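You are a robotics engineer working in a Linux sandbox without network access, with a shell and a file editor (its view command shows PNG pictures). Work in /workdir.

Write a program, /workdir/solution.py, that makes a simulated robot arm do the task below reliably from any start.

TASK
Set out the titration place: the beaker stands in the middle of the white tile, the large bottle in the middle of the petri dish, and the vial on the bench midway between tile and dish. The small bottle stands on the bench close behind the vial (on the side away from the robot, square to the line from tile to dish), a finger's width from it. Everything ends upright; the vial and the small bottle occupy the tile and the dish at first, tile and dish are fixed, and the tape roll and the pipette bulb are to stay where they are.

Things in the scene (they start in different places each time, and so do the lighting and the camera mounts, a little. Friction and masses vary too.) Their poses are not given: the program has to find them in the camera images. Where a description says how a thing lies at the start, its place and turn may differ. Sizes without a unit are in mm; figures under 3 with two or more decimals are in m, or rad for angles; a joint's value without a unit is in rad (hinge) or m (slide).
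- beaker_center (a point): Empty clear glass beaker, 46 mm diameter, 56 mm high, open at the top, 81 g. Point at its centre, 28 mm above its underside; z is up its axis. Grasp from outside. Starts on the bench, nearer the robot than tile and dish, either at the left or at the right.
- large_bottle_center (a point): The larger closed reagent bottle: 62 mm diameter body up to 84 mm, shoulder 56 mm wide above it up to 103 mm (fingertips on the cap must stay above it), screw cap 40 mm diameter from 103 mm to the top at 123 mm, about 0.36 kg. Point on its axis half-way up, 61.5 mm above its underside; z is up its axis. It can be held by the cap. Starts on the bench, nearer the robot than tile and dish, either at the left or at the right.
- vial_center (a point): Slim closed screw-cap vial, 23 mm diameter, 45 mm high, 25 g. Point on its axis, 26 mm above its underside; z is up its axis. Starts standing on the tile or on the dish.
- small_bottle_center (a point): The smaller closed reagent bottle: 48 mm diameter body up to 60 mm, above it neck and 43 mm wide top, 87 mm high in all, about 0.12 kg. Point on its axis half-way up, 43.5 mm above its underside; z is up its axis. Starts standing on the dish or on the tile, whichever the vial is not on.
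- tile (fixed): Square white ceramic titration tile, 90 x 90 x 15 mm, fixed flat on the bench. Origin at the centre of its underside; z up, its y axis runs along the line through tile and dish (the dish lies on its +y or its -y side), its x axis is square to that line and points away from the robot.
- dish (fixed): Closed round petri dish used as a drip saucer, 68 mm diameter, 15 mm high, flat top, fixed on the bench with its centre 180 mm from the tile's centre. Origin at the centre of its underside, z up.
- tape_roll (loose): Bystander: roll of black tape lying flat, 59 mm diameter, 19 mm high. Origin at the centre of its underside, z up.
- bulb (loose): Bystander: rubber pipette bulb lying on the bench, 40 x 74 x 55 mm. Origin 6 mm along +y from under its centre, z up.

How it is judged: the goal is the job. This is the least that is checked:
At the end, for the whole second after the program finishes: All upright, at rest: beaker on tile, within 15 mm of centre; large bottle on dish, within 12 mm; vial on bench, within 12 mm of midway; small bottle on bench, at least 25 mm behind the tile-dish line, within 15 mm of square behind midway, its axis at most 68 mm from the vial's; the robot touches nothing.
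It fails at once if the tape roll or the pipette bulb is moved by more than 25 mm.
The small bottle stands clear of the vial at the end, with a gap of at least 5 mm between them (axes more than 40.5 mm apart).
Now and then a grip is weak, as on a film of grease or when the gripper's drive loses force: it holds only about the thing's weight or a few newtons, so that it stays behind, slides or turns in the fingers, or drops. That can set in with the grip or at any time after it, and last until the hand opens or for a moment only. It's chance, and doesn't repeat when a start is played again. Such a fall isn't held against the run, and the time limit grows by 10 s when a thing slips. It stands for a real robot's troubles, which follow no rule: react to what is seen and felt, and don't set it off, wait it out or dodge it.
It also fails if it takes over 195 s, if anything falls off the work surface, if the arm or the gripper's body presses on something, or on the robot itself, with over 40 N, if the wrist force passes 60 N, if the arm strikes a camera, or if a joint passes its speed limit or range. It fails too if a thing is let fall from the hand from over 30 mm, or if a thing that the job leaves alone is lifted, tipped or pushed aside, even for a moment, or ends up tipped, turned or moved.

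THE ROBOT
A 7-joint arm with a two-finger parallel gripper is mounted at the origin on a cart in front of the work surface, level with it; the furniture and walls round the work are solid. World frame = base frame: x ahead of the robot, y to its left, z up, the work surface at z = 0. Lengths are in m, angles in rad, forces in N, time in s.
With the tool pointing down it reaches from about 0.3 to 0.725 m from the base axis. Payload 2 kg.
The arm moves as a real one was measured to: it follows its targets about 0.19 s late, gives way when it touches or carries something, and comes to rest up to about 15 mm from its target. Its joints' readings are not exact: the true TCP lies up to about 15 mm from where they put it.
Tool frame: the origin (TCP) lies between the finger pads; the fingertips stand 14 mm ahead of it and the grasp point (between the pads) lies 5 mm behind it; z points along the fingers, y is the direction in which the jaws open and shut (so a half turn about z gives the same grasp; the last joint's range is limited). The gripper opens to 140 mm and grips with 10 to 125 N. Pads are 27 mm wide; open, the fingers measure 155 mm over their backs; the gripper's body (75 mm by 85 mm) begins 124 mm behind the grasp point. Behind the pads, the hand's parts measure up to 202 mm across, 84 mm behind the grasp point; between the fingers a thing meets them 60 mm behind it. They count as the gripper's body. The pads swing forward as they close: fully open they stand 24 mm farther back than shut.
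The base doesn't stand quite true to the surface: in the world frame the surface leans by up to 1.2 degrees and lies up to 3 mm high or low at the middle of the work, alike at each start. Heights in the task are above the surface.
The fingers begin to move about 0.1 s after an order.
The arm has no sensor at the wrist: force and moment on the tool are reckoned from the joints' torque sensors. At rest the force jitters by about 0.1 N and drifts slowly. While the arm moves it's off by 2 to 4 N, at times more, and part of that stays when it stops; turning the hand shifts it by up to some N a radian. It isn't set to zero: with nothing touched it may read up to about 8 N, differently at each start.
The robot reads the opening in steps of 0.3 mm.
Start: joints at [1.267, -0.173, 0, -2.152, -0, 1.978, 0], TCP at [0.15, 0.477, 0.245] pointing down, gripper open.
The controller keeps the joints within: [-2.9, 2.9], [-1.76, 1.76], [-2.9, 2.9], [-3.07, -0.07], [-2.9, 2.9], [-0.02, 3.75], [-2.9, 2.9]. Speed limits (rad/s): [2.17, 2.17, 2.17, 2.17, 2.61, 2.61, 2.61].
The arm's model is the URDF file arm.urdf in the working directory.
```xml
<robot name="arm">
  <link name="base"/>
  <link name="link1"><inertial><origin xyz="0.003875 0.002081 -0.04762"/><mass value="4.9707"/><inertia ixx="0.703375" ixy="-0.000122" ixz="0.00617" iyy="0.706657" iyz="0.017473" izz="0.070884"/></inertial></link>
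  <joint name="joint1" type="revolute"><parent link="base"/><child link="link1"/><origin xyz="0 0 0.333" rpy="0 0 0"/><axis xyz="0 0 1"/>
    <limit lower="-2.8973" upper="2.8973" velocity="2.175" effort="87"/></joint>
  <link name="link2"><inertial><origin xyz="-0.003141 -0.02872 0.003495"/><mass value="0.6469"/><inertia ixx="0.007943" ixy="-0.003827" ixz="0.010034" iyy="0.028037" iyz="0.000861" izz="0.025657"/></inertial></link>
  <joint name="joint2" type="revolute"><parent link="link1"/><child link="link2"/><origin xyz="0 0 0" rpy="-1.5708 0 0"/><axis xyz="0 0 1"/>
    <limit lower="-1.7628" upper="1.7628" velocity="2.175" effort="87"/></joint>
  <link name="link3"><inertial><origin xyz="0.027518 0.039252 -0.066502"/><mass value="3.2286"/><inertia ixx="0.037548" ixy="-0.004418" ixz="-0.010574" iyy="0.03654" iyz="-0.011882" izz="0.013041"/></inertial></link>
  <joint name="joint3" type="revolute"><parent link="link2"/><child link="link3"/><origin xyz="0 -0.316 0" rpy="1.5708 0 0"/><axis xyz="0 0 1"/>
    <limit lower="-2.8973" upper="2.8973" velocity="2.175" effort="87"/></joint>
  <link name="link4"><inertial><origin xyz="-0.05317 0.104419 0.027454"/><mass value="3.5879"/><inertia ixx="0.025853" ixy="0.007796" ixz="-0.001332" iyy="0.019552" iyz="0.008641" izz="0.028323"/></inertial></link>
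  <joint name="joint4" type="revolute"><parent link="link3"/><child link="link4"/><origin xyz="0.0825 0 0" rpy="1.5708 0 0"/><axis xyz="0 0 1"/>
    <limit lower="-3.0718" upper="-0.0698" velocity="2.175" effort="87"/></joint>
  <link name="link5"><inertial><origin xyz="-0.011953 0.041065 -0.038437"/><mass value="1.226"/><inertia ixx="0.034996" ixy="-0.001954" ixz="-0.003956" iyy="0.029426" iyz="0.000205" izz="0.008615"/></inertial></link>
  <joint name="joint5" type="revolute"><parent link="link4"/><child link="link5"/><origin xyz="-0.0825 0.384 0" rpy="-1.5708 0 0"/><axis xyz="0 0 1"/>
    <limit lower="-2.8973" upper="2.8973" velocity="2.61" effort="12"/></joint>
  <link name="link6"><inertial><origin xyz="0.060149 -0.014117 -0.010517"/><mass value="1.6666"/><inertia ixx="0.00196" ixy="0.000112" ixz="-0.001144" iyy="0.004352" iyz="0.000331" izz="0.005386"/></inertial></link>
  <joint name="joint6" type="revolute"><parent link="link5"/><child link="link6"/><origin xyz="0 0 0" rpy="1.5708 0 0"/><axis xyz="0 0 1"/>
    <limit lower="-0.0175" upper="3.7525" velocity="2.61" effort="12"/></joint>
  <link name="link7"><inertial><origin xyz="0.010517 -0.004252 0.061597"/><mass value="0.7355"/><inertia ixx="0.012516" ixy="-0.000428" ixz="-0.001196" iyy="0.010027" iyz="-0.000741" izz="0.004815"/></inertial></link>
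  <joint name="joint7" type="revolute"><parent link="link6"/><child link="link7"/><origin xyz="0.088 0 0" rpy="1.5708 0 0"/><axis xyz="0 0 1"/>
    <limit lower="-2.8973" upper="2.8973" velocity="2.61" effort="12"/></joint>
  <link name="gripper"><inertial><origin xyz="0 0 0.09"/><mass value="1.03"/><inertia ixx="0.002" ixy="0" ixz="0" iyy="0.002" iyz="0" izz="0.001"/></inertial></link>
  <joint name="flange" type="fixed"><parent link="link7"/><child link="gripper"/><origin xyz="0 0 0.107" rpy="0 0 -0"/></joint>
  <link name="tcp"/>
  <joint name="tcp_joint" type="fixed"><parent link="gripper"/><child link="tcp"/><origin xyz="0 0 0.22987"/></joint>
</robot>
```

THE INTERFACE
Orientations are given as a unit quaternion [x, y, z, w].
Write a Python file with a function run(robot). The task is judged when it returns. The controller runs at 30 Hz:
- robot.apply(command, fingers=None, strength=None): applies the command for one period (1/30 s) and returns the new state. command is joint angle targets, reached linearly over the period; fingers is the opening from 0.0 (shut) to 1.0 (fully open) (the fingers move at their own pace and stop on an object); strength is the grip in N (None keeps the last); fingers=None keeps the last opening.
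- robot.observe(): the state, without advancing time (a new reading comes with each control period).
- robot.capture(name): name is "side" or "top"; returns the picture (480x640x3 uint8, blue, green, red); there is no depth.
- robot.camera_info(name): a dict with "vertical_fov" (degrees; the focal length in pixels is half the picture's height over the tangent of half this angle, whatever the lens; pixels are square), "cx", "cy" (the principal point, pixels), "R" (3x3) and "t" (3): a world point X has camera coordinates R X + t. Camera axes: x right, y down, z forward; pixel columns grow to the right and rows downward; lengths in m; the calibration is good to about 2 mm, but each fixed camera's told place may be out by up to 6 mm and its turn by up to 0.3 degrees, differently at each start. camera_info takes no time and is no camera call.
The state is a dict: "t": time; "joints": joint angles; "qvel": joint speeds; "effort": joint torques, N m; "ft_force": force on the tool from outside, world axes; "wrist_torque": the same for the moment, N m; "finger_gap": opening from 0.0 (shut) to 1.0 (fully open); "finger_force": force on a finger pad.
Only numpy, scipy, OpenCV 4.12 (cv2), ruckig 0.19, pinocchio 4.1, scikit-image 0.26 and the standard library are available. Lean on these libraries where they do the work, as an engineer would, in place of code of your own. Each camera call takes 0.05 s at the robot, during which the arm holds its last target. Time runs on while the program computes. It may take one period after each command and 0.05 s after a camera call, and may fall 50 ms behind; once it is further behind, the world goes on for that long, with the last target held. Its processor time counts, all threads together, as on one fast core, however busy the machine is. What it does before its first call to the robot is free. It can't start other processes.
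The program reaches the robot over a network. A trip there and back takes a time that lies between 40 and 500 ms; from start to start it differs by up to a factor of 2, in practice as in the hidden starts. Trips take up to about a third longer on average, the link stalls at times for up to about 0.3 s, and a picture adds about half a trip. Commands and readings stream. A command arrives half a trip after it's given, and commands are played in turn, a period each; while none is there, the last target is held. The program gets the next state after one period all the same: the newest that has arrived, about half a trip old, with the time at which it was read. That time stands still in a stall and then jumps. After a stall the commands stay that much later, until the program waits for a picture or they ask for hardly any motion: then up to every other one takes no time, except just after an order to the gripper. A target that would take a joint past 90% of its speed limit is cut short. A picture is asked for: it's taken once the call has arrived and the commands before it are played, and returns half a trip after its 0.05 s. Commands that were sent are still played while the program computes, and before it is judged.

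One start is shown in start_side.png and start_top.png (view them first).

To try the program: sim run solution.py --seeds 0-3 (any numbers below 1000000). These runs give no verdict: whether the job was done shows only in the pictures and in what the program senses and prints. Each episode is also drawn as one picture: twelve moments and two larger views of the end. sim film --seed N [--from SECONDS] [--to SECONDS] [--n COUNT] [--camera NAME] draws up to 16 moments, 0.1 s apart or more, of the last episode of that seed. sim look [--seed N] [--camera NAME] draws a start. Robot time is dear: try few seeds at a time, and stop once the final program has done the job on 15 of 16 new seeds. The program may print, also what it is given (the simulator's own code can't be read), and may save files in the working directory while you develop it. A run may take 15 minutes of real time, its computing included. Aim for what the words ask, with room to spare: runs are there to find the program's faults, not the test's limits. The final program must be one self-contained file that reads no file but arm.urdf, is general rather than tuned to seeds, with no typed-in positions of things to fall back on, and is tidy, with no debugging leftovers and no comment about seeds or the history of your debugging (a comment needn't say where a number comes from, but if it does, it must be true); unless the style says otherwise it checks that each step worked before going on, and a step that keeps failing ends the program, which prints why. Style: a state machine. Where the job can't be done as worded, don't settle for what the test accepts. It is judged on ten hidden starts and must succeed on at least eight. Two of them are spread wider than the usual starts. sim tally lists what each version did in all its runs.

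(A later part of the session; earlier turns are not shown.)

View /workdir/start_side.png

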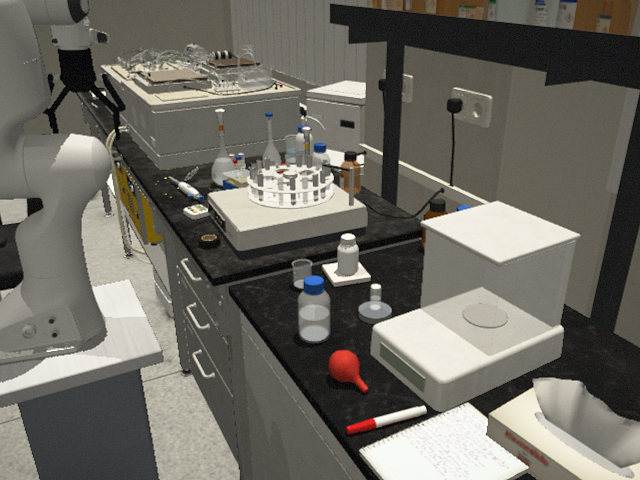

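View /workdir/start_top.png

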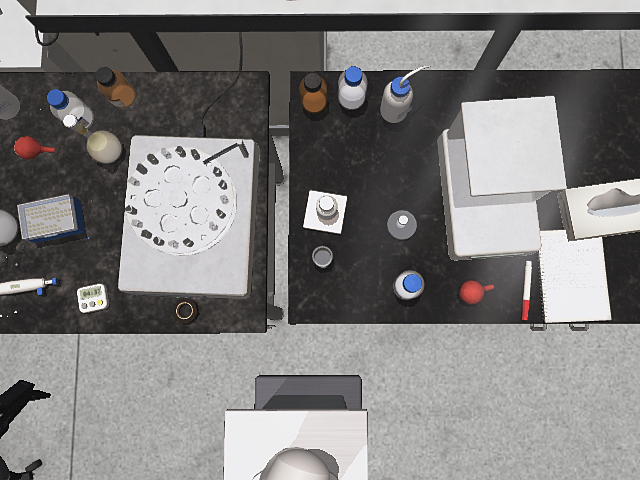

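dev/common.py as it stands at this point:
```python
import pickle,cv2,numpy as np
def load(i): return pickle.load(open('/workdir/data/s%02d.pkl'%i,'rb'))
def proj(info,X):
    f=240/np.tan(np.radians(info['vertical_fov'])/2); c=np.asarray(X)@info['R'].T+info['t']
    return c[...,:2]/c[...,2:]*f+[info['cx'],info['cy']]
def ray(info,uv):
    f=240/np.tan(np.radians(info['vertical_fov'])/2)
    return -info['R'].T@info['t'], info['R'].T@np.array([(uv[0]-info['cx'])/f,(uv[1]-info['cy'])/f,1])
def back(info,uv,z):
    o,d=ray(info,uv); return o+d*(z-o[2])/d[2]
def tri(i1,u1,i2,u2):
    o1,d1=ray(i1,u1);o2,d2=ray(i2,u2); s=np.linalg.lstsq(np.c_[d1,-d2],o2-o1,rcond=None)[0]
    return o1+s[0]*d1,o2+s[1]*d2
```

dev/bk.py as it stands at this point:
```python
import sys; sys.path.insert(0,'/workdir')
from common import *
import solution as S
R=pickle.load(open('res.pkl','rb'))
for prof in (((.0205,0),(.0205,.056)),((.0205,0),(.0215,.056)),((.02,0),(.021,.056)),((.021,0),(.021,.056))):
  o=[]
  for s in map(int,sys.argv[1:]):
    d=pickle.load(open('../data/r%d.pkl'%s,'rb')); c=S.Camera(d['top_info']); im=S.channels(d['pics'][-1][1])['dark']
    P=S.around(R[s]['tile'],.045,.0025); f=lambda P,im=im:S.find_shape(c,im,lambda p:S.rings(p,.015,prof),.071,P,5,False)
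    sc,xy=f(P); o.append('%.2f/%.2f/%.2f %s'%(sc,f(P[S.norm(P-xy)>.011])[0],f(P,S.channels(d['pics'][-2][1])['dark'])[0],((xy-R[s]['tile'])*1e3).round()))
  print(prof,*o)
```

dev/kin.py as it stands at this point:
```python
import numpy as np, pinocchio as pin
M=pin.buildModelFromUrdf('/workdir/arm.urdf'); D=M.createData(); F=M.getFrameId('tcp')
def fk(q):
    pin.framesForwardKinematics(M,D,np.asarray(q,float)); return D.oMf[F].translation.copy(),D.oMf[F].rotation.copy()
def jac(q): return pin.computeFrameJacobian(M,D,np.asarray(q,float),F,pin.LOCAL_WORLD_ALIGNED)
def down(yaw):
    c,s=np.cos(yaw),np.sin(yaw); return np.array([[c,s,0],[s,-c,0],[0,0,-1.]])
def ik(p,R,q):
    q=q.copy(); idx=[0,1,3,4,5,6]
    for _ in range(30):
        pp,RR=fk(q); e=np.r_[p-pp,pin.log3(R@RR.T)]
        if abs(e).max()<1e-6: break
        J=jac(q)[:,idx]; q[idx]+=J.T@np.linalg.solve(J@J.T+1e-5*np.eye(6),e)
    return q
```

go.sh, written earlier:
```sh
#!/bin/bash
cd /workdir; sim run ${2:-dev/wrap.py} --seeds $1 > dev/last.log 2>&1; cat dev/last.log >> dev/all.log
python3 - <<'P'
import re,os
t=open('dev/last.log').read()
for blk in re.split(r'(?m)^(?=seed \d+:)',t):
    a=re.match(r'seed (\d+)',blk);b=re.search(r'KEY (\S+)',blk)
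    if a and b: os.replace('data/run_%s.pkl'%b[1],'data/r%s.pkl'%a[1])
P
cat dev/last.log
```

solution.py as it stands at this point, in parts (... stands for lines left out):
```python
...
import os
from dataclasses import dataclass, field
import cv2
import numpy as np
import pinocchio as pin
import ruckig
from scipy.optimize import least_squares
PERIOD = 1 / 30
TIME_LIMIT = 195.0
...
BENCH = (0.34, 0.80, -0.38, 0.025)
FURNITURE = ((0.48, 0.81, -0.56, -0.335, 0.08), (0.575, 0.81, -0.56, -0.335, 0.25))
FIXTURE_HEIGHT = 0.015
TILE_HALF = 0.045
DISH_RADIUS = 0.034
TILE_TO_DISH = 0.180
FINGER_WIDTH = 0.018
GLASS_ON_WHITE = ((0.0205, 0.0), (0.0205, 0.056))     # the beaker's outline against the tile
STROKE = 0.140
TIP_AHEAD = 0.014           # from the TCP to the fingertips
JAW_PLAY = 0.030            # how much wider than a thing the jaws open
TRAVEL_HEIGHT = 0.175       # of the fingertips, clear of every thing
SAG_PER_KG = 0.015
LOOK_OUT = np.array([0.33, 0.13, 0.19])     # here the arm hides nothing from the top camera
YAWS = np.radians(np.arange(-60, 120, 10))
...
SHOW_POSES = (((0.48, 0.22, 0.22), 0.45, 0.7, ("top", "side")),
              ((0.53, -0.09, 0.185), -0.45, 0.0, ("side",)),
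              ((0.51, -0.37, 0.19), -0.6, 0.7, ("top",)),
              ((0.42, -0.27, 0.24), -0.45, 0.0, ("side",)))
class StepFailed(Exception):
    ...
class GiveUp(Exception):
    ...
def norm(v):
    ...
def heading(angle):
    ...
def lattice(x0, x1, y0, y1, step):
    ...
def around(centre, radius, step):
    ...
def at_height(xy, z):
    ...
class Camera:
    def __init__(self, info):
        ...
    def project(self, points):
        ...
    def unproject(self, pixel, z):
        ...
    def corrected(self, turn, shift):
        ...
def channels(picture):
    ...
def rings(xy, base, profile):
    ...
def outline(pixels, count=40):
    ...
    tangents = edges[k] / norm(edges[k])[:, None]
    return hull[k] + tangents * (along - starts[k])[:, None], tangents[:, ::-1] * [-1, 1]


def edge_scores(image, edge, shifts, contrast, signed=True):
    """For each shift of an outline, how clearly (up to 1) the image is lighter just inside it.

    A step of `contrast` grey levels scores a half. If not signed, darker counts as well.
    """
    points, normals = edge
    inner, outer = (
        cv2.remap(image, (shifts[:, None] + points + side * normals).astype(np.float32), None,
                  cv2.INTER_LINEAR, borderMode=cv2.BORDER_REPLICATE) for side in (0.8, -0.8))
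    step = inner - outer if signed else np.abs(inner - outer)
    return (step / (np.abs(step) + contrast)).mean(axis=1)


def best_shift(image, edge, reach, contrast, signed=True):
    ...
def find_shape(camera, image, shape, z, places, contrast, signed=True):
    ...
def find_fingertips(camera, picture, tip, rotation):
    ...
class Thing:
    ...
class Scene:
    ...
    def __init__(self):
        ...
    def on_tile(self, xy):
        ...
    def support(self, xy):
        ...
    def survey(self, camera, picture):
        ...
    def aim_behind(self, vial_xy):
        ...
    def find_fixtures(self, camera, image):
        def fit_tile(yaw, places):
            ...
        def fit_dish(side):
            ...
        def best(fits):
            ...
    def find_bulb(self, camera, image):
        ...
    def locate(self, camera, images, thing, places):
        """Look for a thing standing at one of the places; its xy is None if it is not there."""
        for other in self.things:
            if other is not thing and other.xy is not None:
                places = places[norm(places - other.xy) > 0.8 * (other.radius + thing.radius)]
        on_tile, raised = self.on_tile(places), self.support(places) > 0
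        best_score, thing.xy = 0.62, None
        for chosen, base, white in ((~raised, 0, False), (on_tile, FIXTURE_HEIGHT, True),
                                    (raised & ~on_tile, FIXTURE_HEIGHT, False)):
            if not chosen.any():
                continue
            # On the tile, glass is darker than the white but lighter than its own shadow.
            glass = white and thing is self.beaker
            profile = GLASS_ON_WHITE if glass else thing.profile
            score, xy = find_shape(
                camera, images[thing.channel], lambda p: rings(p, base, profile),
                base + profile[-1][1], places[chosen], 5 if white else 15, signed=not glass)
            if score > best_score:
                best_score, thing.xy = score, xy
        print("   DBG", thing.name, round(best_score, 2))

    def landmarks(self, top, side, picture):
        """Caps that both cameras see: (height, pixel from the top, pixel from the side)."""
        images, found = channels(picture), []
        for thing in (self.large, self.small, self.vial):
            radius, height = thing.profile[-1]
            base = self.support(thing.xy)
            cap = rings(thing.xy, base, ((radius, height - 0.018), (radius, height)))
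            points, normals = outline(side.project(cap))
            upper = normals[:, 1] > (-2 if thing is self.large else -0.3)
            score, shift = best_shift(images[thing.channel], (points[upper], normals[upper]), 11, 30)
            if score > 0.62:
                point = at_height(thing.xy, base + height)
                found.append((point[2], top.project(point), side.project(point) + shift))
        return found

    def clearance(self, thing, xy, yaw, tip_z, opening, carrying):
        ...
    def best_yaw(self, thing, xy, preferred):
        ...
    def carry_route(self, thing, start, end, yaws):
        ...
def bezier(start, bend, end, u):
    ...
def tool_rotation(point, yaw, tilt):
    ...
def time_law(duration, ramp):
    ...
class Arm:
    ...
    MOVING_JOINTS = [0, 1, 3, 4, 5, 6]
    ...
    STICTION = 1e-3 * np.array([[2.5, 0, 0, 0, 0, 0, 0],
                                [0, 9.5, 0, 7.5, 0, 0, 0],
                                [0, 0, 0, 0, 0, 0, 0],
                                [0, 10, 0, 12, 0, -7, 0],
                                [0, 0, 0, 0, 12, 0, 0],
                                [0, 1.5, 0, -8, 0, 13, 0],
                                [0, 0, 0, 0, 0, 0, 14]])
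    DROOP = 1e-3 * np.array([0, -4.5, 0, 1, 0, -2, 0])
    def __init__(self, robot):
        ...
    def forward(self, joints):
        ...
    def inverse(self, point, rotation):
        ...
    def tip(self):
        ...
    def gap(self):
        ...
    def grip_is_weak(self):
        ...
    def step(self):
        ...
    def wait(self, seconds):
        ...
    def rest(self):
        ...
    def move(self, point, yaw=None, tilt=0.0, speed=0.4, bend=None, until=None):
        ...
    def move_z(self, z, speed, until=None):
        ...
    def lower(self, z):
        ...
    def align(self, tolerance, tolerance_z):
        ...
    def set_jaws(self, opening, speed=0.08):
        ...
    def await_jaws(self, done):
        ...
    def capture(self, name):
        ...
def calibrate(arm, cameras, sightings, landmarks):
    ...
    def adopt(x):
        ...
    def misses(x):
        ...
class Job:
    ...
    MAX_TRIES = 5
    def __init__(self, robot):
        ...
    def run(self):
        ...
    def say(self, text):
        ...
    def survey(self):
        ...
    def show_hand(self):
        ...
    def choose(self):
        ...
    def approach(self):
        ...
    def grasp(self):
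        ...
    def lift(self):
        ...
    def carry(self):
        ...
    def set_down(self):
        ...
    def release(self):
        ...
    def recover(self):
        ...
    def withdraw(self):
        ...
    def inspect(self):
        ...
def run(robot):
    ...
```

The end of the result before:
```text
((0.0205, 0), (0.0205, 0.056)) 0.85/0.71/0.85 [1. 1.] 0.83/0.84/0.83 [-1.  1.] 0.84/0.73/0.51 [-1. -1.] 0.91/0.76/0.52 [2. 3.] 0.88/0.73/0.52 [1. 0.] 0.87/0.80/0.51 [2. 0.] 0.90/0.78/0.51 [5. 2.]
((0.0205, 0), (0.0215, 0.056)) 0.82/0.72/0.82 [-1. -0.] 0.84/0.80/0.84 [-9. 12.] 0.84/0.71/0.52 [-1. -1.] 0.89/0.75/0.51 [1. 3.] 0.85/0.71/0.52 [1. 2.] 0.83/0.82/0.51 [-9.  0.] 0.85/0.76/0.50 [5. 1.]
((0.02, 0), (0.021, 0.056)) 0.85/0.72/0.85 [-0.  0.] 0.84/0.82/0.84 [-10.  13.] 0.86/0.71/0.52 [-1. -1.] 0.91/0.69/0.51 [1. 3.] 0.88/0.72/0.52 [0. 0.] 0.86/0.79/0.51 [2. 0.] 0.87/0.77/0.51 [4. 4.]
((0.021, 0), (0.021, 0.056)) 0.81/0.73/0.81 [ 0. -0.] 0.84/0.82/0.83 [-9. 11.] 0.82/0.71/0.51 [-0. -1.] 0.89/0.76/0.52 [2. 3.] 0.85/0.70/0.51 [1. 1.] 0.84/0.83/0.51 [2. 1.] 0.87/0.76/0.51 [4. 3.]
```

```bash
cd /workdir/dev; cat > bk.py <<'E'
import sys; sys.path.insert(0,'/workdir')
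from common import *
import solution as S
R=pickle.load(open('res.pkl','rb'))
prof=((.0205,0),(.0205,.056))
for w in (-1,0,.3,.5):
 def es(image, edge, shifts, contrast, signed=True):
    points, normals = edge
    inner, outer = (cv2.remap(image, (shifts[:, None] + points + side * normals).astype(np.float32), None,cv2.INTER_LINEAR, borderMode=cv2.BORDER_REPLICATE) for side in (0.8, -0.8))
    step=inner-outer; v=step / (np.abs(step) + contrast)
    return np.where(v>0,v,-w*v).mean(axis=1)
 S.edge_scores=es
 for c0 in (2,5):
  o=[]
  for s in map(int,sys.argv[1:]):
    d=pickle.load(open('../data/r%d.pkl'%s,'rb')); c=S.Camera(d['top_info']); im=S.channels(d['pics'][-1][1])['dark']
    P=S.around(R[s]['tile'],.045,.0025); f=lambda P,im=im:S.find_shape(c,im,lambda p:S.rings(p,.015,prof),.071,P,c0,False)
    sc,xy=f(P); o.append('%.2f/%.2f/%.2f %s'%(sc,f(P[S.norm(P-xy)>.011])[0],f(P,S.channels(d['pics'][-2][1])['dark'])[0],((xy-R[s]['tile'])*1e3).round()))
  print(w,c0,*o)
E
python3 bk.py 0 1 2 3 5 6 7
```

```text
-1 2 0.65/0.45/0.65 [-1. -0.] 0.76/0.61/0.76 [1. 3.] 0.73/0.49/0.30 [-1. -1.] 0.81/0.36/0.25 [2. 2.] 0.86/0.44/0.32 [1. 1.] 0.92/0.68/0.33 [2. 1.] 0.89/0.51/0.32 [4. 2.]
-1 5 0.59/0.38/0.60 [-1. -0.] 0.67/0.51/0.68 [1. 2.] 0.66/0.41/0.21 [-1. -1.] 0.75/0.27/0.20 [2. 2.] 0.80/0.38/0.24 [1. 1.] 0.83/0.57/0.25 [2. 1.] 0.83/0.43/0.25 [4. 2.]
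0 2 0.77/0.61/0.77 [-1.  0.] 0.82/0.73/0.83 [0. 1.] 0.83/0.63/0.42 [-1. -1.] 0.87/0.57/0.36 [2. 2.] 0.90/0.57/0.39 [1. 0.] 0.93/0.74/0.37 [2. 1.] 0.91/0.63/0.36 [4. 2.]
0 5 0.71/0.52/0.71 [-1.  0.] 0.74/0.68/0.73 [0. 1.] 0.74/0.55/0.33 [-1. -1.] 0.82/0.48/0.23 [2. 3.] 0.84/0.49/0.29 [1. 0.] 0.84/0.64/0.28 [2. 1.] 0.86/0.55/0.27 [5. 3.]
0.3 2 0.82/0.66/0.82 [0. 1.] 0.85/0.79/0.85 [0. 1.] 0.85/0.69/0.46 [-1. -1.] 0.90/0.63/0.40 [2. 2.] 0.92/0.63/0.42 [1. 0.] 0.93/0.78/0.41 [2. 1.] 0.92/0.69/0.40 [5. 3.]
0.3 5 0.74/0.56/0.75 [-1.  0.] 0.76/0.73/0.76 [0. 1.] 0.77/0.59/0.37 [-1. -1.] 0.85/0.54/0.30 [2. 3.] 0.85/0.54/0.32 [1. 0.] 0.84/0.68/0.31 [2. 0.] 0.87/0.60/0.31 [5. 3.]
0.5 2 0.85/0.69/0.85 [0. 1.] 0.87/0.83/0.87 [0. 1.] 0.87/0.73/0.49 [-1. -1.] 0.91/0.68/0.43 [2. 3.] 0.92/0.67/0.44 [1. 0.] 0.93/0.81/0.45 [2. 1.] 0.93/0.73/0.42 [5. 3.]
0.5 5 0.77/0.58/0.77 [-1.  1.] 0.78/0.76/0.78 [0. 1.] 0.79/0.63/0.39 [-1. -1.] 0.87/0.58/0.34 [2. 3.] 0.86/0.57/0.35 [1. 0.] 0.85/0.71/0.35 [2. 0.] 0.88/0.63/0.33 [5. 3.]
```

```bash
cd /workdir; python3 - <<'E'
s=open('solution.py').read()
def rep(a,b):
    global s
    assert s.count(a)==1,(a,s.count(a)); s=s.replace(a,b)
s=s.replace(", signed=True","").replace(", signed)",")")
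rep(" If not signed, darker counts as well.","")
rep("inner - outer if signed else np.abs(inner - outer)","inner - outer")
a=s.index("        best_score, thing.xy = 0.62"); b=s.index("    def landmarks")
s=s[:a]+'''        best, thing.xy = 0.0, None
        for chosen, base, white in ((~raised, 0, False), (on_tile, FIXTURE_HEIGHT, True),
                                    (raised & ~on_tile, FIXTURE_HEIGHT, False)):
            if not chosen.any():
                continue
            channel, profile, contrast, pass_mark = thing.channel, thing.profile, 15, 0.68
            if white and thing is self.beaker:
                channel, profile, contrast, pass_mark = "dark", GLASS_ON_WHITE, 2, 0.5
            elif white:
                contrast = 5
            score, xy = find_shape(camera, images[channel], lambda p: rings(p, base, profile),
                                   base + profile[-1][1], places[chosen], contrast)
            if score - pass_mark > best:
                best, thing.xy = score - pass_mark, xy
        print("   DBG", thing.name, round(best, 2))

'''+s[b:]
open('solution.py','w').write(s)
E
cat > dev/f.sh <<'E'
grep -vE "DBG (trip|route|cal|grip|[0-9.]+ [a-z_]+$)|drawn|KEY|printed|^ +-?[0-9]" "$@" | sed 's/ *DBG //' | awk '/^(align|hover|down|err|vial|small|large|beaker)/{printf "%s; ",$0;next}{print "\n" $0}' | grep -v '^$' | sed 's/  */ /g'
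E
chmod +x dev/f.sh; dev/go.sh 8-15 | dev/f.sh
```

```text
seed 8: ran (105.35 s, 1.7 s of it while the program computed)
 peaks (forces smoothed over 0.04 s; joint_speed as a share of its limit): {'wrist_N': 7.68, 'joint_speed': 0.65}
large bottle 0.18; beaker 0.19; small bottle 0.19; vial 0.15; large bottle 0.18; beaker 0.19; small bottle 0.19; vial 0.15; 
 [ 15.0 s] calibrated on 4 sightings of the fingertips
align [-1.3 -2.1 2.4] [0. 0. 0.]; align [-1. -2.1 -0.6] [0. 0. 0.]; align [-0.7 2.8 -1.8] [0. 0. 0.4]; hover [-0.2 2.7 -1.5]; down [ 0.0009 -0.003 0.0048] 0.0008; small bottle 0.2; large bottle 0.17; beaker 0.18; vial 0.23; 
 [ 32.8 s] from their places: vial 4.5 mm, small bottle 108.1 mm, large bottle 189.9 mm, beaker 261.6 mm
err [ 3.5 -2.8]; align [-1. 1.5 3.3] [0. 0. 0.]; align [-0.3 1.3 -0.3] [0. 0. 0.]; 
 [ 41.4 s] lift: the grip on the small bottle has gone weak
down [ 0.0025 -0.0022 0.0093] 0.0053; vial 0.23; large bottle 0.17; beaker 0.18; small bottle 0.2; 
 [ 46.9 s] from their places: vial 4.5 mm, small bottle 106.6 mm, large bottle 189.9 mm, beaker 261.6 mm
err [-40.5 -98.6]; align [-0.5 2.9 3.1] [0. 0. 0.]; align [ 0.2 2.6 -0.5] [0. 0. 0.]; align [-0.9 -0.2 -0.4] [0. 2.2 0. ]; align [-1.3 -4.1 0.4] [0. 2.2 1.8]; align [-0.6 -1.1 0.6] [ 0. -1.3 1.8]; hover [-0.7 -1. -0.4]; down [0.0013 0.0009 0.005 ] 0.001; vial 0.23; large bottle 0.17; beaker 0.18; small bottle 0.19; 
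 [ 67.2 s] from their places: vial 4.5 mm, small bottle 2.8 mm, large bottle 189.9 mm, beaker 261.6 mm
err [2.6 1.1]; align [0.2 1.6 1.2] [ 0. -0. 0.]; align [ 0. 1.7 -0.5] [ 0. -0. 0.]; align [ 1.6 -1.8 -0.2] [ 0. -0. 5.4]; hover [ 0.7 -1.5 0.7]; down [0.0003 0.001 0.0066] 0.0026; vial 0.23; small bottle 0.19; beaker 0.18; large bottle 0.12; 
 [ 84.9 s] from their places: vial 4.5 mm, small bottle 2.8 mm, large bottle 2.1 mm, beaker 261.6 mm
err [0.1 2.1]; align [0.6 0.6 1.6] [ 0. -0. 0.]; align [ 0.5 0.7 -1.1] [ 0. -0. 0.]; align [-2. -2.5 -1.3] [ 0. -0. 1.2]; hover [-1.1 -2.6 -0.2]; down [0.0019 0.0025 0.007 ] 0.003; vial 0.23; small bottle 0.19; large bottle 0.12; beaker 0.37; 
 [103.7 s] from their places: vial 4.5 mm, small bottle 2.8 mm, large bottle 2.1 mm, beaker 3.4 mm
err [1.4 3.1]; 
 [103.7 s] done: everything stands in its place
seed 9: ran (108.07 s, 1.75 s of it while the program computed)
 peaks (forces smoothed over 0.04 s; joint_speed as a share of its limit): {'wrist_N': 8.56, 'joint_speed': 0.63}
large bottle 0.21; beaker 0.19; small bottle 0.18; vial 0.2; large bottle 0.21; beaker 0.19; small bottle 0.18; vial 0.2; 
 [ 12.3 s] calibrated on 4 sightings of the fingertips
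align [-0.9 -2.6 1.5] [0. 0. 0.]; align [-0.9 -2.6 -0.7] [0. 0. 0.]; align [-0.8 -1.5 -0.8] [ 0. -2.2 0. ]; align [-2.6 4.1 -2. ] [ 0. -2.2 0.4]; align [-3.7 0.8 -2.1] [0. 1.3 0.4]; align [ 1.8 -1. 1.7] [-3.1 1.3 0.4]; hover [ 2.6 -1.1 -0.9]; down [-0.0015 0.0008 0.0051] 0.0011; small bottle 0.18; large bottle 0.21; beaker 0.19; vial 0.23; 
 [ 30.7 s] from their places: vial 0.2 mm, small bottle 108.3 mm, large bottle 271.8 mm, beaker 122.3 mm
err [-0.2 0.2]; align [-0.7 2.1 2.7] [-0. 0. 0.]; align [-0.3 2. -0.6] [-0. 0. 0.]; 
 [ 36.8 s] lift: the grip on the small bottle has gone weak
down [ 0.0017 -0.0027 0.0042] 0.0002; vial 0.23; large bottle 0.21; beaker 0.19; small bottle 0.18; 
 [ 41.7 s] from their places: vial 0.2 mm, small bottle 107.7 mm, large bottle 271.8 mm, beaker 122.3 mm
err [-43.4 -98.6]; align [-0.5 2.7 2.7] [-0. 0. 0.]; align [-0. 2.5 -0.6] [-0. 0. 0.]; 
 [ 47.9 s] lift: the grip on the small bottle has gone weak
down [ 0.0018 -0.0034 0.006 ] 0.002; vial 0.23; large bottle 0.21; beaker 0.19; small bottle 0.19; 
 [ 52.7 s] from their places: vial 0.2 mm, small bottle 107.8 mm, large bottle 271.8 mm, beaker 122.3 mm
err [-42.4 -99.1]; align [-0.2 2.9 2.3] [-0. 0. 0.]; align [ 0. 2.8 -0.6] [-0. 0. 0.]; align [-0.8 0. -0.2] [-0. 2.4 0. ]; align [ 0.5 -2.4 1.3] [-0. 2.4 1.8]; hover [-0.2 -2.2 -0.7]; down [0.0006 0.0021 0.0049] 0.0009; vial 0.23; large bottle 0.21; beaker 0.19; small bottle 0.17; 
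 [ 70.0 s] from their places: vial 0.2 mm, small bottle 3.3 mm, large bottle 271.8 mm, beaker 122.3 mm
err [1.2 3. ]; align [-0.2 -0.3 0.5] [-0. 0. 0.]; align [-0.5 -0.3 -0.8] [-0. 0. 0.]; align [ 1.4 -0.1 1.6] [-0. 0. 5.4]; hover [ 2. -0.4 2.2]; down [-0.0005 -0. 0.007 ] 0.003; vial 0.23; small bottle 0.17; beaker 0.19; large bottle 0.14; 
 [ 90.3 s] from their places: vial 0.2 mm, small bottle 3.3 mm, large bottle 0.9 mm, beaker 122.3 mm
err [-0.8 0.4]; align [1. 1.9 1.2] [-0. 0. 0.]; align [ 0.5 2. -1. ] [-0. 0. 0.]; align [-3.2 -0.2 -1.4] [-0. 0. 1.2]; align [-0.1 -0.7 0.9] [-2.7 0. 1.2]; hover [ 2.6 -1.1 -0.8]; down [-0.0011 0.0009 0.0063] 0.0023; vial 0.23; small bottle 0.17; large bottle 0.14; beaker 0.43; 
 [106.5 s] from their places: vial 0.2 mm, small bottle 3.3 mm, large bottle 1.0 mm, beaker 2.6 mm
err [-2.5 0.7]; 
 [106.5 s] done: everything stands in its place
seed 10: ran (97.47 s, 1.65 s of it while the program computed)
 peaks (forces smoothed over 0.04 s; joint_speed as a share of its limit): {'wrist_N': 8.08, 'joint_speed': 0.52}
large bottle 0.18; beaker 0.19; small bottle 0.26; vial 0.18; large bottle 0.18; beaker 0.19; small bottle 0.26; vial 0.18; 
 [ 15.4 s] calibrated on 4 sightings of the fingertips
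align [-1.9 -4.7 2. ] [0. 0. 0.]; align [-1.7 0.4 1.9] [ 0. -4. 0.]; align [-1.6 0.6 -0.9] [ 0. -4. 0.]; align [0.5 3. 1.4] [ 0. -4. 0.4]; hover [-1. 3.5 -0.9]; align [-1.2 3.5 -1. ] [ 0. -4. 0.4]; align [-1.5 1.9 -1. ] [ 0. -1. 0.4]; down [ 0.0018 -0.0019 0.005 ] 0.001; small bottle 0.26; large bottle 0.17; beaker 0.19; vial 0.21; 
 [ 36.8 s] from their places: vial 2.6 mm, small bottle 102.9 mm, large bottle 250.5 mm, beaker 127.7 mm
err [ 1.6 -2.1]; align [-1.1 1.2 2.5] [ 0. -0. 0.]; align [-0.7 1.1 -0.6] [ 0. -0. 0.]; align [-2.2 -4.4 -1.5] [ 0. -0. 1.8]; align [-2.1 0.5 -1.9] [ 0. -3.8 1.8]; hover [-1.3 0.4 -0.6]; down [ 0.002 -0.0006 0.0058] 0.0018; vial 0.21; large bottle 0.17; beaker 0.18; small bottle 0.18; 
 [ 55.5 s] from their places: vial 2.6 mm, small bottle 2.4 mm, large bottle 250.7 mm, beaker 127.7 mm
err [ 2.4 -0.3]; align [-0.3 0.2 0.9] [ 0. -0. 0.]; align [-0.6 0.5 -0.8] [ 0. -0. 0.]; align [-0.5 -3.4 0.4] [ 0. -0. 5.4]; align [-0.5 -0.9 0. ] [ 0. -2.9 5.4]; hover [ 0.6 -0.6 0.7]; down [0.0007 0.0005 0.0069] 0.0029; vial 0.21; small bottle 0.18; beaker 0.18; large bottle 0.16; 
 [ 76.9 s] from their places: vial 2.6 mm, small bottle 2.4 mm, large bottle 1.3 mm, beaker 127.7 mm
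err [0.2 1.3]; align [-0.4 0.8 1.2] [ 0. -0. 0.]; align [-0.5 1. -1.2] [ 0. -0. 0.]; align [-3.3 -1. -1.2] [ 0. -0. 1.2]; align [-1.2 -1.7 0.4] [-2.8 -0. 1.2]; hover [ 1.3 -2.6 -0.9]; down [-0.0001 0.0021 0.0066] 0.0026; vial 0.21; small bottle 0.18; large bottle 0.16; beaker 0.28; 
 [ 95.8 s] from their places: vial 2.6 mm, small bottle 2.4 mm, large bottle 1.3 mm, beaker 3.0 mm
err [-1.2 2.7]; 
 [ 95.8 s] done: everything stands in its place
seed 11: ran (92.52 s, 1.61 s of it while the program computed)
 peaks (forces smoothed over 0.04 s; joint_speed as a share of its limit): {'wrist_N': 6.77, 'joint_speed': 0.63}
large bottle 0.17; beaker 0.19; small bottle 0.17; vial 0.13; large bottle 0.18; beaker 0.19; small bottle 0.17; vial 0.13; 
 [ 14.1 s] calibrated on 4 sightings of the fingertips
align [-2.4 -2.9 2.3] [0. 0. 0.]; align [-1.7 -3. -0.6] [0. 0. 0.]; align [-1.9 -2.9 -0.6] [ 0. -2.5 0. ]; align [-0.9 -0.2 -0.6] [ 0. -5. 0.]; align [-2.5 0.1 -1.9] [ 0. -5. 0.4]; hover [-1.9 0.2 -0.8]; down [ 0.0027 -0.0005 0.0051] 0.0011; small bottle 0.17; large bottle 0.17; beaker 0.19; vial 0.23; 
 [ 34.0 s] from their places: vial 3.6 mm, small bottle 104.7 mm, large bottle 353.9 mm, beaker 209.0 mm
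err [ 3.4 -1.1]; align [-1.8 1.1 3. ] [ 0. -0. 0.]; align [-1. 1.2 -0.5] [ 0. -0. 0.]; align [-1.2 -0.8 0.9] [ 0. -0. 1.8]; hover [-0.4 -0.9 0.2]; down [0.0009 0.0006 0.0054] 0.0014; vial 0.23; large bottle 0.17; beaker 0.19; small bottle 0.16; 
 [ 51.5 s] from their places: vial 3.6 mm, small bottle 1.1 mm, large bottle 353.8 mm, beaker 209.0 mm
err [ 1.1 -0.1]; align [-0.2 -0.8 1. ] [ 0. -0. 0.]; align [-0.2 -0.4 -0.6] [ 0. -0. 0.]; align [ 1.1 -3.9 2.1] [ 0. -0. 5.4]; align [ 1.2 -0.8 1.6] [ 0. -3.3 5.4]; hover [ 0.8 -0.4 2.6]; down [0.0009 0.0002 0.0083] 0.0043; vial 0.23; small bottle 0.16; beaker 0.19; large bottle 0.16; 
 [ 72.9 s] from their places: vial 3.6 mm, small bottle 1.1 mm, large bottle 1.2 mm, beaker 209.0 mm
err [ 1. -0.7]; align [-1.4 2.2 1.6] [ 0. -0. 0.]; align [-1.3 2.4 -1.1] [ 0. -0. 0.]; align [-1.2 -0.7 -1.3] [ 0. -0. 1.2]; hover [-0.7 -0.8 -0.4]; down [0.0016 0.0004 0.0066] 0.0026; vial 0.23; small bottle 0.16; large bottle 0.16; beaker 0.25; 
 [ 90.9 s] from their places: vial 3.6 mm, small bottle 1.1 mm, large bottle 1.2 mm, beaker 1.1 mm
err [ 1. -0.5]; 
 [ 90.9 s] done: everything stands in its place
seed 12: ran (82.83 s, 1.63 s of it while the program computed)
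 peaks (forces smoothed over 0.04 s; joint_speed as a share of its limit): {'wrist_N': 8.91, 'joint_speed': 0.58}
large bottle 0.16; beaker 0.2; small bottle 0.15; vial 0.17; large bottle 0.17; beaker 0.2; small bottle 0.15; vial 0.16; 
 [ 12.4 s] calibrated on 5 sightings of the fingertips
align [-1.7 -4. 1.7] [0. 0. 0.]; align [-1.5 -0.6 1.7] [ 0. -3.4 0. ]; align [-1.6 -0.4 -1. ] [ 0. -3.4 0. ]; align [-3.5 4.7 -2.6] [ 0. -3.4 0.4]; align [1.7 0. 1.8] [-3. 0.6 0.4]; hover [ 2.3 0. -1.1]; down [-0.0014 -0.0003 0.005 ] 0.001; small bottle 0.16; large bottle 0.16; beaker 0.2; vial 0.22; 
 [ 30.7 s] from their places: vial 0.5 mm, small bottle 100.9 mm, large bottle 142.4 mm, beaker 124.5 mm
err [-0.4 -0.3]; align [-0.5 0.9 2.6] [-0. 0. 0.]; align [-0.3 0.8 -0.5] [-0. 0. 0.]; align [-0.2 -2.3 2.1] [-0. 0. 1.8]; hover [-0.8 -2. -0.6]; down [0.0012 0.0018 0.0079] 0.0039; vial 0.22; large bottle 0.16; beaker 0.2; small bottle 0.17; 
 [ 47.0 s] from their places: vial 0.5 mm, small bottle 3.4 mm, large bottle 142.4 mm, beaker 124.5 mm
err [2.6 2.1]; align [-0.3 -0.4 0.2] [-0. 0. 0.]; align [-0.2 -0.3 -0.6] [-0. 0. 0.]; align [-2. -2.9 -1.3] [-0. 0. 5.4]; hover [-0.2 -3.7 -0.5]; align [-0.3 -3.6 -0.5] [-0. 0. 5.4]; align [ 0.4 -2.2 -0.5] [-0. -3.1 5.4]; down [0.0013 0.0013 0.0067] 0.0027; vial 0.22; small bottle 0.17; beaker 0.2; large bottle 0.14; 
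 [ 64.1 s] from their places: vial 0.5 mm, small bottle 3.4 mm, large bottle 3.4 mm, beaker 124.5 mm
err [2.8 2. ]; align [-0.1 0.8 0.7] [-0. -0. 0.]; align [-0.2 1. -1.1] [-0. -0. 0.]; align [-3.5 -1.2 -1.4] [-0. -0. 1.2]; align [ 0.2 -1.6 1.3] [-2.9 -0. 1.2]; hover [ 2.4 -1.8 -0.9]; align [ 2.4 -1.8 -1. ] [-2.9 -0. 1.2]; down [-0.0013 0.0017 0.0066] 0.0026; vial 0.22; small bottle 0.17; large bottle 0.14; beaker 0.35; 
 [ 81.2 s] from their places: vial 0.5 mm, small bottle 3.4 mm, large bottle 3.3 mm, beaker 2.6 mm
err [-1.4 2.1]; 
 [ 81.2 s] done: everything stands in its place
seed 13: ran (83.32 s, 1.53 s of it while the program computed)
 peaks (forces smoothed over 0.04 s; joint_speed as a share of its limit): {'wrist_N': 8.89, 'joint_speed': 0.77}
large bottle 0.14; beaker 0.18; small bottle 0.26; vial 0.17; large bottle 0.14; beaker 0.18; small bottle 0.26; vial 0.17; 
 [ 12.4 s] calibrated on 5 sightings of the fingertips
align [-0.8 -2.9 1.6] [0. 0. 0.]; align [-1. -2.6 -1.1] [0. 0. 0.]; align [-1.1 -2.1 -1.2] [ 0. -2.2 0. ]; align [-4.4 2. -2.7] [ 0. -2.2 0.4]; align [1.6 0.6 2. ] [-3.7 -2.2 0.4]; hover [ 2.6 0.5 -1.1]; down [-0.0012 -0.001 0.0055] 0.0015; small bottle 0.26; large bottle 0.13; beaker 0.18; vial 0.21; 
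 [ 29.9 s] from their places: vial 1.0 mm, small bottle 103.3 mm, large bottle 314.5 mm, beaker 133.0 mm
err [ 0.1 -1. ]; align [-0.9 1.8 2.3] [-0. -0. 0.]; align [-0.7 1.8 -0.8] [-0. -0. 0.]; align [ 1.1 -0.8 1.7] [-0. -0. 1.8]; hover [-0.5 -0.4 -0.7]; down [0.0011 0.0003 0.0054] 0.0014; vial 0.21; large bottle 0.13; beaker 0.18; small bottle 0.15; 
 [ 46.0 s] from their places: vial 0.8 mm, small bottle 2.6 mm, large bottle 314.5 mm, beaker 133.0 mm
err [2.6 0.3]; align [-0.7 0.7 0.4] [-0. -0. 0.]; align [-0.7 0.8 -1. ] [-0. -0. 0.]; align [ 0. -2.2 -0.1] [-0. -0. 5.4]; hover [ 2. -2.2 1.2]; down [-0.0009 0.0021 0.0067] 0.0027; vial 0.21; small bottle 0.15; beaker 0.18; large bottle 0.17; 
 [ 64.9 s] from their places: vial 0.8 mm, small bottle 2.6 mm, large bottle 4.2 mm, beaker 133.0 mm
err [-0.9 4.1]; align [-0.7 1.3 0.4] [-0. -0. 0.]; align [-1. 1.5 -1.5] [-0. -0. 0.]; align [-3.7 -1.1 -1.6] [-0. -0. 1.2]; align [-0.6 -1.7 0.7] [-3.1 -0. 1.2]; hover [ 1.6 -2.5 -1. ]; down [-0.0001 0.0018 0.0071] 0.0031; vial 0.21; small bottle 0.15; large bottle 0.17; beaker 0.38; 
 [ 81.7 s] from their places: vial 1.0 mm, small bottle 2.6 mm, large bottle 4.2 mm, beaker 2.3 mm
err [-1.2 2. ]; 
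 [ 81.7 s] done: everything stands in its place
seed 14: ran (79.9 s, 1.43 s of it while the program computed)
 peaks (forces smoothed over 0.04 s; joint_speed as a share of its limit): {'wrist_N': 7.62, 'joint_speed': 0.58}
large bottle 0.21; beaker 0.2; small bottle 0.26; vial 0.19; large bottle 0.21; beaker 0.2; small bottle 0.26; vial 0.19; 
 [ 12.4 s] calibrated on 5 sightings of the fingertips
align [-2.5 -3. 2.2] [0. 0. 0.]; align [-2. -3.2 -0.7] [0. 0. 0.]; align [-1.4 -1.1 -0.7] [ 0. -2.7 0. ]; align [ 0.2 -0.4 1.7] [ 0. -2.7 0.4]; hover [-1.3 0. -1.1]; down [ 0.0021 -0.0002 0.0044] 0.0004; small bottle 0.27; large bottle 0.21; beaker 0.19; vial 0.22; 
 [ 28.8 s] from their places: vial 3.3 mm, small bottle 107.3 mm, large bottle 236.6 mm, beaker 156.7 mm
err [3.2 0.5]; align [-0.7 1.3 2.5] [ 0. -0. 0.]; align [-0.4 1.4 -0.5] [ 0. -0. 0.]; align [-0.2 1.4 -0.1] [ 0. -0. 1.8]; hover [0.5 1.4 0.4]; down [-0. -0.0015 0.0059] 0.0019; vial 0.22; large bottle 0.21; beaker 0.19; small bottle 0.19; 
 [ 44.6 s] from their places: vial 3.3 mm, small bottle 2.6 mm, large bottle 236.6 mm, beaker 156.7 mm
err [ 2.2 -1.5]; align [0.2 1.6 0.8] [ 0. -0. 0.]; align [-0.2 1.8 -0.7] [ 0. -0. 0.]; align [ 0.5 -0.9 1.3] [ 0. -0. 5.4]; hover [ 1.1 -1.1 1.9]; down [-0.0002 0.0007 0.0076] 0.0036; vial 0.22; small bottle 0.19; beaker 0.19; large bottle 0.17; 
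 [ 62.8 s] from their places: vial 3.3 mm, small bottle 2.6 mm, large bottle 1.7 mm, beaker 156.7 mm
err [0.6 1.6]; align [0.3 1.5 1.3] [ 0. -0. 0.]; align [ 0.1 1.6 -1. ] [ 0. -0. 0.]; align [-2.9 -1.9 -1.6] [ 0. -0. 1.2]; hover [-0.8 -2.2 -0.6]; down [0.0015 0.0021 0.0064] 0.0024; vial 0.22; small bottle 0.19; large bottle 0.17; beaker 0.39; 
 [ 78.3 s] from their places: vial 3.3 mm, small bottle 2.6 mm, large bottle 1.7 mm, beaker 3.8 mm
err [1.5 3.5]; 
 [ 78.3 s] done: everything stands in its place
seed 15: ran (86.2 s, 1.47 s of it while the program computed)
 peaks (forces smoothed over 0.04 s; joint_speed as a share of its limit): {'wrist_N': 8.64, 'joint_speed': 0.55}
large bottle 0.2; beaker 0.18; small bottle 0.15; vial 0.18; large bottle 0.19; beaker 0.17; small bottle 0.15; vial 0.18; 
 [ 13.9 s] calibrated on 5 sightings of the fingertips
align [-1.9 -4.1 1.9] [0. 0. 0.]; align [-1.7 -0.6 1.9] [ 0. -3.5 0. ]; align [-1.6 -0.4 -0.9] [ 0. -3.5 0. ]; align [0.7 4. 2.1] [ 0. -3.5 0.4]; align [0.7 0.2 2.2] [ 0. -0.1 0.4]; hover [-0.9 0.6 -1. ]; down [ 0.0018 -0.0009 0.0049] 0.0009; small bottle 0.15; large bottle 0.19; beaker 0.18; vial 0.22; 
 [ 33.3 s] from their places: vial 2.0 mm, small bottle 101.8 mm, large bottle 148.6 mm, beaker 153.8 mm
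err [ 1.8 -0.9]; align [-1.2 0.8 2.1] [ 0. -0. 0.]; align [-0.8 0.7 -0.8] [ 0. -0. 0.]; align [-1.4 -3.2 2.3] [ 0. -0. 1.8]; align [-0.9 -1.8 2. ] [ 0. -2.7 1.8]; hover [-1.6 -1.3 -0.3]; down [0.0023 0.0011 0.0059] 0.0019; vial 0.22; large bottle 0.19; beaker 0.18; small bottle 0.17; 
 [ 51.4 s] from their places: vial 2.0 mm, small bottle 3.0 mm, large bottle 148.6 mm, beaker 153.8 mm
err [2.4 1.8]; align [-0.2 -0.3 0.8] [ 0. -0. 0.]; align [-0.4 -0. -1. ] [ 0. -0. 0.]; align [-1.6 -2. -0.8] [ 0. -0. 5.4]; hover [ 0.1 -2.7 -0.2]; down [0.0011 0.0023 0.0072] 0.0032; vial 0.22; small bottle 0.17; beaker 0.18; large bottle 0.14; 
 [ 67.9 s] from their places: vial 2.0 mm, small bottle 3.0 mm, large bottle 4.5 mm, beaker 153.8 mm
err [0.5 4.5]; align [0.1 0.8 1.2] [ 0. -0. 0.]; align [-0.2 1. -1.1] [ 0. -0. 0.]; align [-2.9 -1.7 -1.2] [ 0. -0. 1.2]; hover [-1.2 -1.8 -0.5]; down [0.002 0.0017 0.0069] 0.0029; vial 0.22; small bottle 0.17; large bottle 0.14; beaker 0.39; 
 [ 84.5 s] from their places: vial 2.0 mm, small bottle 3.0 mm, large bottle 4.5 mm, beaker 3.2 mm
err [2.1 2.4]; 
 [ 84.5 s] done: everything stands in its place
8 run
```

```bash
cd /workdir/dev; python3 - <<'E'
import sys; sys.path.insert(0,'/workdir')
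from common import *
from kin import *
import solution as S
acc=0
for i in range(24):
    d=load(i); X,Y=np.meshgrid(np.arange(.85,.3,-.001),np.arange(-.25,-.6,-.001),indexing='ij')
    m=proj(d['top_info'],np.stack([X,Y,X*0+.04],-1)).astype(np.float32); acc=acc+cv2.remap(d['top'],m,None,1).astype(float)/24
im=cv2.resize(acc.astype(np.uint8),None,fx=2,fy=2)
for x in np.arange(.35,.85,.05): cv2.putText(im,'%.2f-'%x,(0,int((.85-x)*2000)+4),0,.4,(0,255,0))
for y in np.arange(-.3,-.6,-.05): cv2.line(im,(int((-.25-y)*2000),0),(int((-.25-y)*2000),1100),(0,255,0)); cv2.putText(im,'%.2f'%y,(int((-.25-y)*2000),12),0,.4,(0,255,255))
L=[]
for s in (4,7,8,9,10,11):
    d=pickle.load(open('../data/r%d.pkl'%s,'rb'));row=[]
    for n,p,st in d['pics'][2:7]:
        t,R=fk(st['joints']);u=proj(d[n+'_info'],t+R[:,2]*.014)
        c=cv2.resize(cv2.getRectSubPix(p,(60,60),tuple(u)),None,fx=3,fy=3)
        if S.find_fingertips(S.Camera(d[n+'_info']),p,t+R[:,2]*.014,R) is None: cv2.putText(c,'X',(5,25),0,1,(0,0,255),2)
        row.append(c)
    L.append(np.hstack(row))
cv2.imwrite('z.png',np.hstack([im[:1080],np.vstack(L)]))
for s in range(8,16):
    d=pickle.load(open('../data/r%d.pkl'%s,'rb'));V=np.array([l[2]['qvel'] for l in d['log']]);Q=np.array([l[0] for l in d['log']]); print(s,abs(V).max(0).round(2),(abs(np.diff(Q,axis=0)).max(0)*30).round(2))
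E
```

View /workdir/dev/z.png

```text
8 [1.07 1.13 0.06 1.38 0.07 1.5  1.7 ] [1.09 1.64 0.   2.53 0.33 1.95 1.74]
9 [1.04 0.96 0.06 1.07 0.04 1.43 1.63] [1.03 1.73 0.   2.64 0.57 2.06 1.69]
10 [1.07 1.02 0.06 1.12 0.02 1.34 1.05] [1.07 1.79 0.   2.71 0.63 2.13 1.27]
11 [1.19 1.12 0.06 1.32 0.02 1.5  1.17] [1.15 1.8  0.   2.73 0.61 2.15 1.3 ]
12 [1.14 0.94 0.05 1.02 0.04 1.51 1.18] [1.14 1.88 0.   2.83 0.6  2.24 1.3 ]
13 [1.19 0.94 0.06 1.01 0.05 1.49 2.  ] [1.15 1.67 0.   2.56 0.69 1.98 2.05]
14 [1.03 1.   0.06 1.12 0.03 1.51 1.41] [1.01 1.8  0.   2.73 0.48 2.15 1.54]
15 [1.16 0.96 0.04 1.07 0.08 1.42 1.32] [1.13 1.83 0.   2.77 0.62 2.18 1.31]
```

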